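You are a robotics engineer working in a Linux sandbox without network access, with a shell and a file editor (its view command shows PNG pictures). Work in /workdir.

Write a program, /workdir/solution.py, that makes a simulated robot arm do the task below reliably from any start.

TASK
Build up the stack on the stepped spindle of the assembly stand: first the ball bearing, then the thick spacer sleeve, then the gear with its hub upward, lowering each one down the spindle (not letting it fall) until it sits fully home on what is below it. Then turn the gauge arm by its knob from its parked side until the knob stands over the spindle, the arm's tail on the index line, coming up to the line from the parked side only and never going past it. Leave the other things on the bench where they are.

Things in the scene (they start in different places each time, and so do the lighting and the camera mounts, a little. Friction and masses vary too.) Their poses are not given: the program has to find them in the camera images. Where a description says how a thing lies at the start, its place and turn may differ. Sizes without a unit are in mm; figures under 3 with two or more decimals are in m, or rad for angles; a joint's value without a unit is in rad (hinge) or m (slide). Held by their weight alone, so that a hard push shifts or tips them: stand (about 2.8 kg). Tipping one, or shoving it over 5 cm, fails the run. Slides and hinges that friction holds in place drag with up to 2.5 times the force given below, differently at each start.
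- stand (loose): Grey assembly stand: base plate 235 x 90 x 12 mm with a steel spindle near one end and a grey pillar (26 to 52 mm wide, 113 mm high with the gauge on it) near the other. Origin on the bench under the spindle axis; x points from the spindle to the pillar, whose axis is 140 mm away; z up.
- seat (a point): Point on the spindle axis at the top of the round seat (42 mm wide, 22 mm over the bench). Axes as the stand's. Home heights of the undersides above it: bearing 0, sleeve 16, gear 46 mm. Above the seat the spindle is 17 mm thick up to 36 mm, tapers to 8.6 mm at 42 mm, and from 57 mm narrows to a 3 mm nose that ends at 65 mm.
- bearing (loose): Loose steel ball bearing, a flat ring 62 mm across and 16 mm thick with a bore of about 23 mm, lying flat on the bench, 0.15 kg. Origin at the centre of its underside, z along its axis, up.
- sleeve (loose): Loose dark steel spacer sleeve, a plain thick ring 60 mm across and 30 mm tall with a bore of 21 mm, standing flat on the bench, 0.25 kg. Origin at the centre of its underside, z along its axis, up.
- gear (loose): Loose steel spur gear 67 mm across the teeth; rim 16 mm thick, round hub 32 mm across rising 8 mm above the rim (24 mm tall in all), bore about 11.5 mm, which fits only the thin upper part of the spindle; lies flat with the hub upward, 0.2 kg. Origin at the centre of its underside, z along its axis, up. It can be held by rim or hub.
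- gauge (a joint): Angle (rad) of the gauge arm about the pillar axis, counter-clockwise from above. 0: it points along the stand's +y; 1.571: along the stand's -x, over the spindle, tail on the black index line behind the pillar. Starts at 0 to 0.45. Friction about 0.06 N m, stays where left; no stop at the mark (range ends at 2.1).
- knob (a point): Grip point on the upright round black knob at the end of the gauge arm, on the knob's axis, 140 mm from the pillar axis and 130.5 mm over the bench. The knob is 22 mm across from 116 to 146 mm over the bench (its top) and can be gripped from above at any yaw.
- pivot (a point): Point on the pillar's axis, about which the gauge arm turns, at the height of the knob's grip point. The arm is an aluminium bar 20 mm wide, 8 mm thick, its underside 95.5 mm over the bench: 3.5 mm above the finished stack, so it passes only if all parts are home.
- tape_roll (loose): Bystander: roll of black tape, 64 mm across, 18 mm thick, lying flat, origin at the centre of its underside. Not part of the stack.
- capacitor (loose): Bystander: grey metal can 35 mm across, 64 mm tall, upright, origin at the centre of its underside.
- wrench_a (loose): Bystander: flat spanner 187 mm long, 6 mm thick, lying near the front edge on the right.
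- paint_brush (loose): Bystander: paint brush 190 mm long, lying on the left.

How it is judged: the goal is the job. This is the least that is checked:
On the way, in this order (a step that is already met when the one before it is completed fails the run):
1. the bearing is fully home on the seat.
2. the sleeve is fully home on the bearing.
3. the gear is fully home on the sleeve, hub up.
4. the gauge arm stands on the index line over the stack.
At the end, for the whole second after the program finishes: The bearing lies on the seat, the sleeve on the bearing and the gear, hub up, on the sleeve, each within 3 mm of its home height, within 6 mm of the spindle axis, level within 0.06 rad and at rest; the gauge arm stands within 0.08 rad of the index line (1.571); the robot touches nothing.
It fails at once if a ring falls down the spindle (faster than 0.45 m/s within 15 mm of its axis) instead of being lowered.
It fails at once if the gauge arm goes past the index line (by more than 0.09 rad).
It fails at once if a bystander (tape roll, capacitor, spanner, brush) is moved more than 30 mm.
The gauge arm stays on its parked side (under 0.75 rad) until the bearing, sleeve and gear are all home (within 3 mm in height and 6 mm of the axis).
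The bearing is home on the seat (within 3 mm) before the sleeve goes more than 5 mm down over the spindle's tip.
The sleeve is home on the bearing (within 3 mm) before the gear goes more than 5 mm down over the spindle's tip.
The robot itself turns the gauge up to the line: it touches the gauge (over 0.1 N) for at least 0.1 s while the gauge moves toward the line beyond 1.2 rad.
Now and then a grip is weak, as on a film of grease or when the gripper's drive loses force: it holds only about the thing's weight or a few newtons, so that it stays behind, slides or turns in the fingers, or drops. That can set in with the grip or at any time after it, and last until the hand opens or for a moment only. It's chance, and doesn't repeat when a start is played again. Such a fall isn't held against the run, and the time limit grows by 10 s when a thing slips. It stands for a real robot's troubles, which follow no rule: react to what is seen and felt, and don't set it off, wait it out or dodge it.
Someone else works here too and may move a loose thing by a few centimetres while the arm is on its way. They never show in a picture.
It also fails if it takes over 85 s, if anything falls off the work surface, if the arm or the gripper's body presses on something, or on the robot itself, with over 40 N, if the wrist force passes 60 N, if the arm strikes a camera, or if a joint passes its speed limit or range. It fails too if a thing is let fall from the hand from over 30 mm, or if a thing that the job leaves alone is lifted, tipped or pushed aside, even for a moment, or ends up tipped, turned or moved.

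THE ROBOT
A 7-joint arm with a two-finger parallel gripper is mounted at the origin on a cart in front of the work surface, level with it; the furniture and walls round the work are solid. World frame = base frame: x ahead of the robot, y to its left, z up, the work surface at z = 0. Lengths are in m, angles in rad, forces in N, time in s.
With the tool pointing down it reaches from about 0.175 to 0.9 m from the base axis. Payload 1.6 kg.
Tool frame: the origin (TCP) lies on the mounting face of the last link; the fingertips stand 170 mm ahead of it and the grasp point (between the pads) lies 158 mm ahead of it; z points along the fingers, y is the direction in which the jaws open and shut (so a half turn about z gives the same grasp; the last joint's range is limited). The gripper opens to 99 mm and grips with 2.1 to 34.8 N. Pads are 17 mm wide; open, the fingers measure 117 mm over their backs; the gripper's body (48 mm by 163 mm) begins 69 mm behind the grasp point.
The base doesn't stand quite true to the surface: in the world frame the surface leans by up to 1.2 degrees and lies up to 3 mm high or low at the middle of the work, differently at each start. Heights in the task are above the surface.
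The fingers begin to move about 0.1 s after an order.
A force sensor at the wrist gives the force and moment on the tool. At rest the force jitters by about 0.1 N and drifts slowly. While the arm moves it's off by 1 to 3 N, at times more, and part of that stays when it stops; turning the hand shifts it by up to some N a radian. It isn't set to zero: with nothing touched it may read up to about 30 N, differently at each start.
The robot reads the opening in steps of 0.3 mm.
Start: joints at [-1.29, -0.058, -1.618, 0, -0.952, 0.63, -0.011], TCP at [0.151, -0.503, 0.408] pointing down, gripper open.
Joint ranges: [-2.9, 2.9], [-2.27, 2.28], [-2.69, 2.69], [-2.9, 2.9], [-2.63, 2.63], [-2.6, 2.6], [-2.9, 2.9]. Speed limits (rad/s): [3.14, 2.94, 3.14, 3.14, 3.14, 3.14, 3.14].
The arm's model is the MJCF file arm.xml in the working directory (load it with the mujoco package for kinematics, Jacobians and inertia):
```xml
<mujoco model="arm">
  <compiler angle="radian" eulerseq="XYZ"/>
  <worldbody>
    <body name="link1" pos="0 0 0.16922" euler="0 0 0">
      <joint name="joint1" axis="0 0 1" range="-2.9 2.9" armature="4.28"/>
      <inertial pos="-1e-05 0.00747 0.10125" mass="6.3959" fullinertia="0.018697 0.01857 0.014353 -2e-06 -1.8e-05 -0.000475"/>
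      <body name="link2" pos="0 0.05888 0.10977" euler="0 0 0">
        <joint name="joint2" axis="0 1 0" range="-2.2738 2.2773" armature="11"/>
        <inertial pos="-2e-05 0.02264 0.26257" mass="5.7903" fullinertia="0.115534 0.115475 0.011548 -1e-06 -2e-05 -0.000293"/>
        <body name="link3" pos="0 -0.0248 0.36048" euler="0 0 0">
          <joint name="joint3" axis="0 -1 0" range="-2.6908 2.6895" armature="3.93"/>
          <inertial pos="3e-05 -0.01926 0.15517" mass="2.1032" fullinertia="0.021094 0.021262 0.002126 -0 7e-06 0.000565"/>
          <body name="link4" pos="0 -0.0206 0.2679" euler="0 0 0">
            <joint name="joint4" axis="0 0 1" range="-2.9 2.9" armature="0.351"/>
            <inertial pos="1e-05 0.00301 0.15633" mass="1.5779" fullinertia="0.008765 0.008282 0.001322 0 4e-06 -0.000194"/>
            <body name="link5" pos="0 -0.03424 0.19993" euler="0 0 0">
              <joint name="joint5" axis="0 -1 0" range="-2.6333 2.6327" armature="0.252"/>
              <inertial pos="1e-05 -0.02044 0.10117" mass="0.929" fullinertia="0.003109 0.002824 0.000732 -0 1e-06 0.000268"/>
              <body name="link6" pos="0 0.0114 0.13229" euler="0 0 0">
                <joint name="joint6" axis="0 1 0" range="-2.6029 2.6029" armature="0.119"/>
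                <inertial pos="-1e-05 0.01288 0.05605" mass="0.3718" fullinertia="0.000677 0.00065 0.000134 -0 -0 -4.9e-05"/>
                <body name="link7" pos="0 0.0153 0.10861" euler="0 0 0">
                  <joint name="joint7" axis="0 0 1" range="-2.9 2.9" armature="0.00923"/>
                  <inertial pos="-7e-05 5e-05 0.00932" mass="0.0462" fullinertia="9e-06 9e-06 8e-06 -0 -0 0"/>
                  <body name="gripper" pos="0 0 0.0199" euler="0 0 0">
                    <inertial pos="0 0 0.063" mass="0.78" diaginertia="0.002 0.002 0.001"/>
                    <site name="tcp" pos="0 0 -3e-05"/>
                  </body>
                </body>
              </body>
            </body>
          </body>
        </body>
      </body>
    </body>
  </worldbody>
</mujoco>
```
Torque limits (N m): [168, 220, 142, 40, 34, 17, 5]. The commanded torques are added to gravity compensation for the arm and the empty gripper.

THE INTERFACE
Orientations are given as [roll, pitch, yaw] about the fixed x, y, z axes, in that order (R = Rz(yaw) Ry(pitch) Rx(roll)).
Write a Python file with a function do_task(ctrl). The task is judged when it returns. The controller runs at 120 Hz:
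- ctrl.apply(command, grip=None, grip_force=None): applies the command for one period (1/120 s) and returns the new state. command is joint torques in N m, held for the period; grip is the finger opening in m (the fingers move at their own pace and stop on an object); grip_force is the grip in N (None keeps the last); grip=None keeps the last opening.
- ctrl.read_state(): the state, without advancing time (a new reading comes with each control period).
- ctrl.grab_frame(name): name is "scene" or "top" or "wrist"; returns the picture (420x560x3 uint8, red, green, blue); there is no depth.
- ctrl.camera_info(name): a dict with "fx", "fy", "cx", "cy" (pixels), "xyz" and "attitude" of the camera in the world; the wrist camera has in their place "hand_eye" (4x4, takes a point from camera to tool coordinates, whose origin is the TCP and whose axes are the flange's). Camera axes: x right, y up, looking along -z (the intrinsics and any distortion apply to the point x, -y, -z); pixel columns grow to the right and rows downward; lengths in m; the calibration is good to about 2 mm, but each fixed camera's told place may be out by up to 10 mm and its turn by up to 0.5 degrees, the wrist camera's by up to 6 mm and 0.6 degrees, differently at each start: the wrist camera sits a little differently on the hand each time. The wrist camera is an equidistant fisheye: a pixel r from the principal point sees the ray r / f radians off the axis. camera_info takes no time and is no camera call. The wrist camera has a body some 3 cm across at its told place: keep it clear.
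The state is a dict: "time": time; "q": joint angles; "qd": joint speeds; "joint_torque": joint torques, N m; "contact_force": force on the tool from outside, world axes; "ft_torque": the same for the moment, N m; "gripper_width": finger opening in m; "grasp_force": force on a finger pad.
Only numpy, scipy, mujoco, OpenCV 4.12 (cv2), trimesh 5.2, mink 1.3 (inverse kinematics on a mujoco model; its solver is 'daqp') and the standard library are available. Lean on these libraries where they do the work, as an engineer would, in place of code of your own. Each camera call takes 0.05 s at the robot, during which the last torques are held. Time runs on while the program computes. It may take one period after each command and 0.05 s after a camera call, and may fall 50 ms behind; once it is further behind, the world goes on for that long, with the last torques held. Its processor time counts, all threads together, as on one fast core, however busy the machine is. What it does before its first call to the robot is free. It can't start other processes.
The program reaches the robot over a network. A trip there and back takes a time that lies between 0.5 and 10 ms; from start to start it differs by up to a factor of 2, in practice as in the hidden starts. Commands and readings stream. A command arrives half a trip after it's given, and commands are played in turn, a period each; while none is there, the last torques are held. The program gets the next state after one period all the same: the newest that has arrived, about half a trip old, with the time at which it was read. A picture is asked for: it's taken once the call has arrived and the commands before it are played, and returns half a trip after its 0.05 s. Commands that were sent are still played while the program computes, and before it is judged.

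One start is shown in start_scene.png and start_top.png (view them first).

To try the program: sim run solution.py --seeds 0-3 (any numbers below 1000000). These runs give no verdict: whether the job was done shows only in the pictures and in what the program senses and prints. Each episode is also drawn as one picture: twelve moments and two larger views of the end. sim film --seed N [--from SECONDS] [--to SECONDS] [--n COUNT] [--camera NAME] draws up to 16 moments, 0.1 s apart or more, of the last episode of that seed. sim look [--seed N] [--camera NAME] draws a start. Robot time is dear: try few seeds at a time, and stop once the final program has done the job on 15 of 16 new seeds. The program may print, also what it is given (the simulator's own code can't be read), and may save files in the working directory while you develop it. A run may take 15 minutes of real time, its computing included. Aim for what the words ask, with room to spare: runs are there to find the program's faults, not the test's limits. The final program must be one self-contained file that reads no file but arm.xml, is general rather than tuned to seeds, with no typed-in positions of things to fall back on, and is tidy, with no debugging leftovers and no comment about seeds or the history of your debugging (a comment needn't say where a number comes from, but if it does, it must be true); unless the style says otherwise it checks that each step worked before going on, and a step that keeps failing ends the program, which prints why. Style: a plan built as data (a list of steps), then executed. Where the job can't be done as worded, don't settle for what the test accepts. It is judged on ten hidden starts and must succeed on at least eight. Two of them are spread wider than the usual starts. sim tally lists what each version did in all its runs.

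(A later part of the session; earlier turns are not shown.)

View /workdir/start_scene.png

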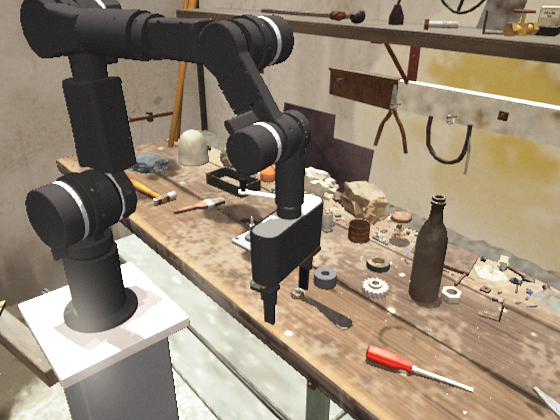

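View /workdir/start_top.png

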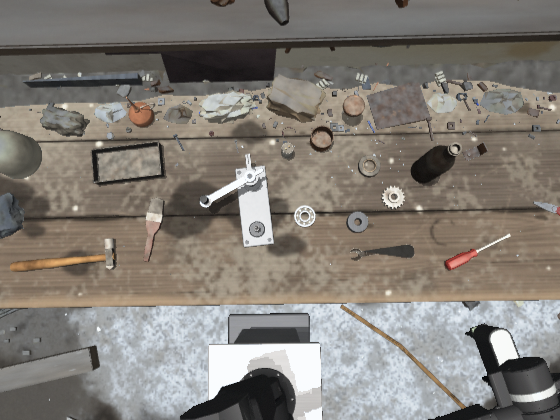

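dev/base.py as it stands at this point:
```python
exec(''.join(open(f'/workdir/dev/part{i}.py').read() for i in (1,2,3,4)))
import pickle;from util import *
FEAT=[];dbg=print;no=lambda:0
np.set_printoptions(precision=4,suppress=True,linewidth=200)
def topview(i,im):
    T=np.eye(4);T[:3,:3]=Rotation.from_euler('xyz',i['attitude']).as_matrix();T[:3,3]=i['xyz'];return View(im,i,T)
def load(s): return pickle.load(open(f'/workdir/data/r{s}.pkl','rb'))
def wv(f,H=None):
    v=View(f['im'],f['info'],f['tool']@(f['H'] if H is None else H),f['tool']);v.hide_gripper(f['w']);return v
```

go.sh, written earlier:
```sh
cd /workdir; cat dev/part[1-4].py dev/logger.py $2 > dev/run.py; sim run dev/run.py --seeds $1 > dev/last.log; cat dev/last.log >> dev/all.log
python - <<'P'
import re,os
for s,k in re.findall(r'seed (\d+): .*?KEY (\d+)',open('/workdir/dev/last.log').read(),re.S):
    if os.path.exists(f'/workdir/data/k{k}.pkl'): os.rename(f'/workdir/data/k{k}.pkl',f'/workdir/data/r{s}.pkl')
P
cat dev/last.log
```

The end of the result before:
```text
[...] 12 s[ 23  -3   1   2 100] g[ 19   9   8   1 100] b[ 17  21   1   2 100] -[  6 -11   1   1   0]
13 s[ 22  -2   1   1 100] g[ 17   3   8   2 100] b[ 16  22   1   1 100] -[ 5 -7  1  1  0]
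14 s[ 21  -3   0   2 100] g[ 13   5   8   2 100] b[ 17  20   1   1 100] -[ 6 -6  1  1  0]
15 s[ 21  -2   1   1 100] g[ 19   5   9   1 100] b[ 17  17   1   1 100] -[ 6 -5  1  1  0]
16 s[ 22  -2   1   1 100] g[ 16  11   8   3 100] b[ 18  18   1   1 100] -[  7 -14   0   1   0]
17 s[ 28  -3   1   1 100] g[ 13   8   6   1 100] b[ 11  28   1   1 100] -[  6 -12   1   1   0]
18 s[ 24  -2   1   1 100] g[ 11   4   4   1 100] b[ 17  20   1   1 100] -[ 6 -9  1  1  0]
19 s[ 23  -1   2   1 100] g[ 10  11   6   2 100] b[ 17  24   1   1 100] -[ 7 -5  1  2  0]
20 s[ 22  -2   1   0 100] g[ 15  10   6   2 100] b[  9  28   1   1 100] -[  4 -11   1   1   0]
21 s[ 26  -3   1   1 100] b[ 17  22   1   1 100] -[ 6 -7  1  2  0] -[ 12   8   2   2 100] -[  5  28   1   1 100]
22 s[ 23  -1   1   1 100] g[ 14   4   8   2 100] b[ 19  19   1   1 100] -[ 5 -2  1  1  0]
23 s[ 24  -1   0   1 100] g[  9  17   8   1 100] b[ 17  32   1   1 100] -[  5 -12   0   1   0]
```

```bash
cd /workdir/dev; cat > t5.py <<'E'
from base import *
near=np.array([.57,-.03,0,0,0,0.]);P=[]
for s in range(24):
    v=topview(*pickle.load(open(f'../data/s{s}.pkl','rb'))['top']);o=[]
    for f in round_places(v,offset(near,z=.016),.55,8):
        r=identify_ring(v,f)
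        if FEAT[-1][0]>.04 and FEAT[-1][4]:
            sh=sample(v.shade,v.project(to_world(f, 1e-3 * np.arange(41)[:, None, None] * circle(1.0, count=120))));p=sh.mean(1)
            b=np.median(sample(v.shade, v.project(to_world(f, circle(0.07, count=60)))[None]))
            sp=np.abs(np.fft.rfft(sh[19:24].mean(0)))/60
            o.append((r.name[0] if r else '-')+str(np.round(100*np.array([np.median(sh[18:28])-b,np.median(sh[26:30].max(0)-sh[19:24].min(0)),p[26:30].max()-p[19:24].mean(),sp[8],sp[9]])).astype(int)))
    print(s,*sorted(o,reverse=True))
E
python t5.py; bash go.sh 0
```

```text
0 s[ 0 -1 -2  0  0] g[56  7  3  0  1] b[45 24 18 15  2]
1 s[22 -2 -3  0  0] g[53  6  5  1  1] b[78 26 22 16  1]
2 s[ 5 -1 -2  0  0] g[55 17  7  1  0] b[31 27 22 14  3]
3 s[55  5  3  0  0] s[15 -3 -6  0  0] b[41 27 20 13  3]
4 s[12 -2 -4  0  0] b[50 20 13 12  2] -[55  4  3  1  0]
5 s[11 -3 -7  0  0] g[39  7  3  0  0] b[49 19 11 10  2]
6 s[ 6 -2 -2  0  0] g[45  4  5  1  1] b[49 30 22 15  2]
7 s[20 -2 -2  0  0] g[60  8  5  0  0] b[51 33 25 13  4]
8 s[48  4  3  0  1] s[27 -2 -3  0  0] b[48 20 17 13  1]
9 s[-2  0 -3  0  0] g[60  5  6  2  2] b[46 24 19 13  2]
10 s[52  6  4  0  1] s[23 -3 -5  0  0] b[39 25 18 13  4]
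11 s[ 2 -1 -2  0  0] g[57 11 10  1  1] b[45 33 25 19  1]
12 s[20 -3 -6  0  0] g[61  8  4  0  0] b[41 24 19 14  2]
13 s[19 -2 -3  0  0] g[57  3  4  1  1] b[49 24 20 14  2]
14 s[ 8 -3 -5  0  0] g[63 11  5  1  0] b[50 24 18 14  2]
15 s[ 8 -2 -2  0  0] g[52  4  4  0  0] b[42 19 13 10  1]
16 s[ 6 -1 -2  0  0] g[39 10  5  1  0] b[39 22 16 12  3]
17 s[ 1 -2 -4  0  0] g[53  7  5  0  0] b[45 33 24 15  3]
18 s[13 -2 -6  0  0] g[41  6  3  0  0] b[52 25 19 14  2]
19 s[11 -1 -2  0  0] g[41  9  4  1  0] b[53 27 20 14  2]
20 s[16 -1 -3  0  0] g[48 13 12  0  1] b[35 34 25 17  3]
21 s[ 4 -2 -4  0  0] b[51 26 19 14  2] -[44  7  5  1  0] -[-18  25   6   2   2]
22 s[-2 -1 -3  0  0] g[60  5  3  1  0] b[46 21 15 12  0]
23 s[12 -1 -1  0  0] g[35 18 11  1  1] b[33 43 35 26  1]
seed 0: ran (39.98 s, 0.14 s of it while the program computed)
  peaks (forces smoothed over 0.04 s; joint_speed as a share of its limit): {'wrist_N': 56.07, 'joint_speed': 0.72}
  printed:
    KEY 651032
       0.2 bearing [ 0.486 -0.205  0.     0.     0.     0.   ]
       0.2 sleeve [ 0.556 -0.139  0.     0.     0.     0.   ]
       0.2 gear [ 0.502 -0.377  0.     0.     0.     0.   ]
      0.2 s  find the things: done
       5.2 calib [ 0.44   0.055  0.002 -0.24   0.012 -0.02 ] [-1.914  1.036  2.983] 0.979 0.36
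      5.2 s  measure the stand: done
       7.1 pick bearing [ 0.482 -0.206 -0.     1.097  0.012 -0.02 ] 0.849 near [ 0.216 -0.718 -1.767] 0.767 both [ 0.18  -0.511 -1.457] 0.801 h -1.626
       8.3 grip 0.061 31.998
       9.7 hold [  0.184  -0.    -14.941] [-0.057 -1.335 -0.126] 0.75 tilt [-1.167 -1.327 -1.78 ] [ 0.064 -0.019  0.998] 0.884 0.061 31.982
       9.7 stand [ 0.511 -0.374 -2.817] 0.889
       12.8 lower True [ 0.019  0.018 -1.134]
       13.5 home [ 1.541  0.31  -0.683] 0.699
     13.5 s  stack the bearing: done
       15.4 pick sleeve [ 0.553 -0.141 -0.003  1.05   0.012 -0.02 ] 0.967 near [-0.524 -1.495 -1.132] 0.905 both [-0.102 -0.467  0.245] 0.76 h -5.508
       16.6 touched
       17.0 grip 0.06 31.966
       18.3 hold [  0.188  -0.    -18.879] [-1.099 -1.537 -0.5  ] 0.971 tilt [-1.288 -1.458 -0.33 ] [ 0.025 -0.008  1.   ] 1.0 0.06 31.952
       18.4 stand [ 0.268 -0.016 -0.205] 0.953
       21.2 lower True [ 0.006  0.068 -3.552]
       21.9 home [ 1.212 -2.097 -4.517] 0.979
     21.9 s  stack the sleeve: done
       24.6 pick gear [ 0.499 -0.377 -0.     1.053  0.012 -0.02 ] 0.8 near [ 0.832  0.501 -0.056] 0.9 both [ 0.549  0.214 -0.426] 0.875 h 0.954
       25.8 grip 0.067 31.998
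       27.8 hold [ -0.051  -0.    -14.902] [4.343 1.331 5.256] 0.556 tilt [4.626 0.93  7.111] [0.033 0.134 0.99 ] 0.875 0.067 32.0
       27.8 stand [-0.067  0.085 -0.131] 0.92
       29.9 lower True [ 0.689  0.517 -2.826]
       30.6 home [4.18  4.492 8.356] 0.583
     30.6 s  stack the gear: done
       33.5 stand [-2.741  1.363 -0.371] 0.9
       33.5 gauge 0.34 0.341 0.762
       34.9 knob 0.021 31.975
       38.7 stand [ 0.018 -1.099 11.486] 1.0
       38.7 gauge 1.559 1.553 0.976
     38.7 s  turn the gauge: done
seed 0 drawn, picture: /workdir/pics/film_51_0.png
1 run
```

View /workdir/pics/film_51_0.png

```bash
cd /workdir/dev; cat > show.py <<'E'
from base import *
import sys
F,L=load(sys.argv[1]);a,b=(float(x) for x in sys.argv[2:4]) if len(sys.argv)>2 else (0,200)
f0=L[0,8:11];L=L[(L[:,0]>a)&(L[:,0]<b)]
plot(L[:,0],[('F',L[:,8:11]-f0),('z',L[:,22]),('w',L[:,11]*1e3),('gf',L[:,12]),('qd',L[:,13:20])])
c=[]
for k,f in enumerate(F):
    if a<f['t']<b: o=f['im'][...,::-1].copy();cv2.putText(o,'%d t=%.1f'%(k,f['t']),(5,410),0,.6,(0,255,255),2);c.append(o)
mont(c[:20],4 if len(c)>9 else 3)
E
python show.py 0
```

View /workdir/m.png

View /workdir/g.png

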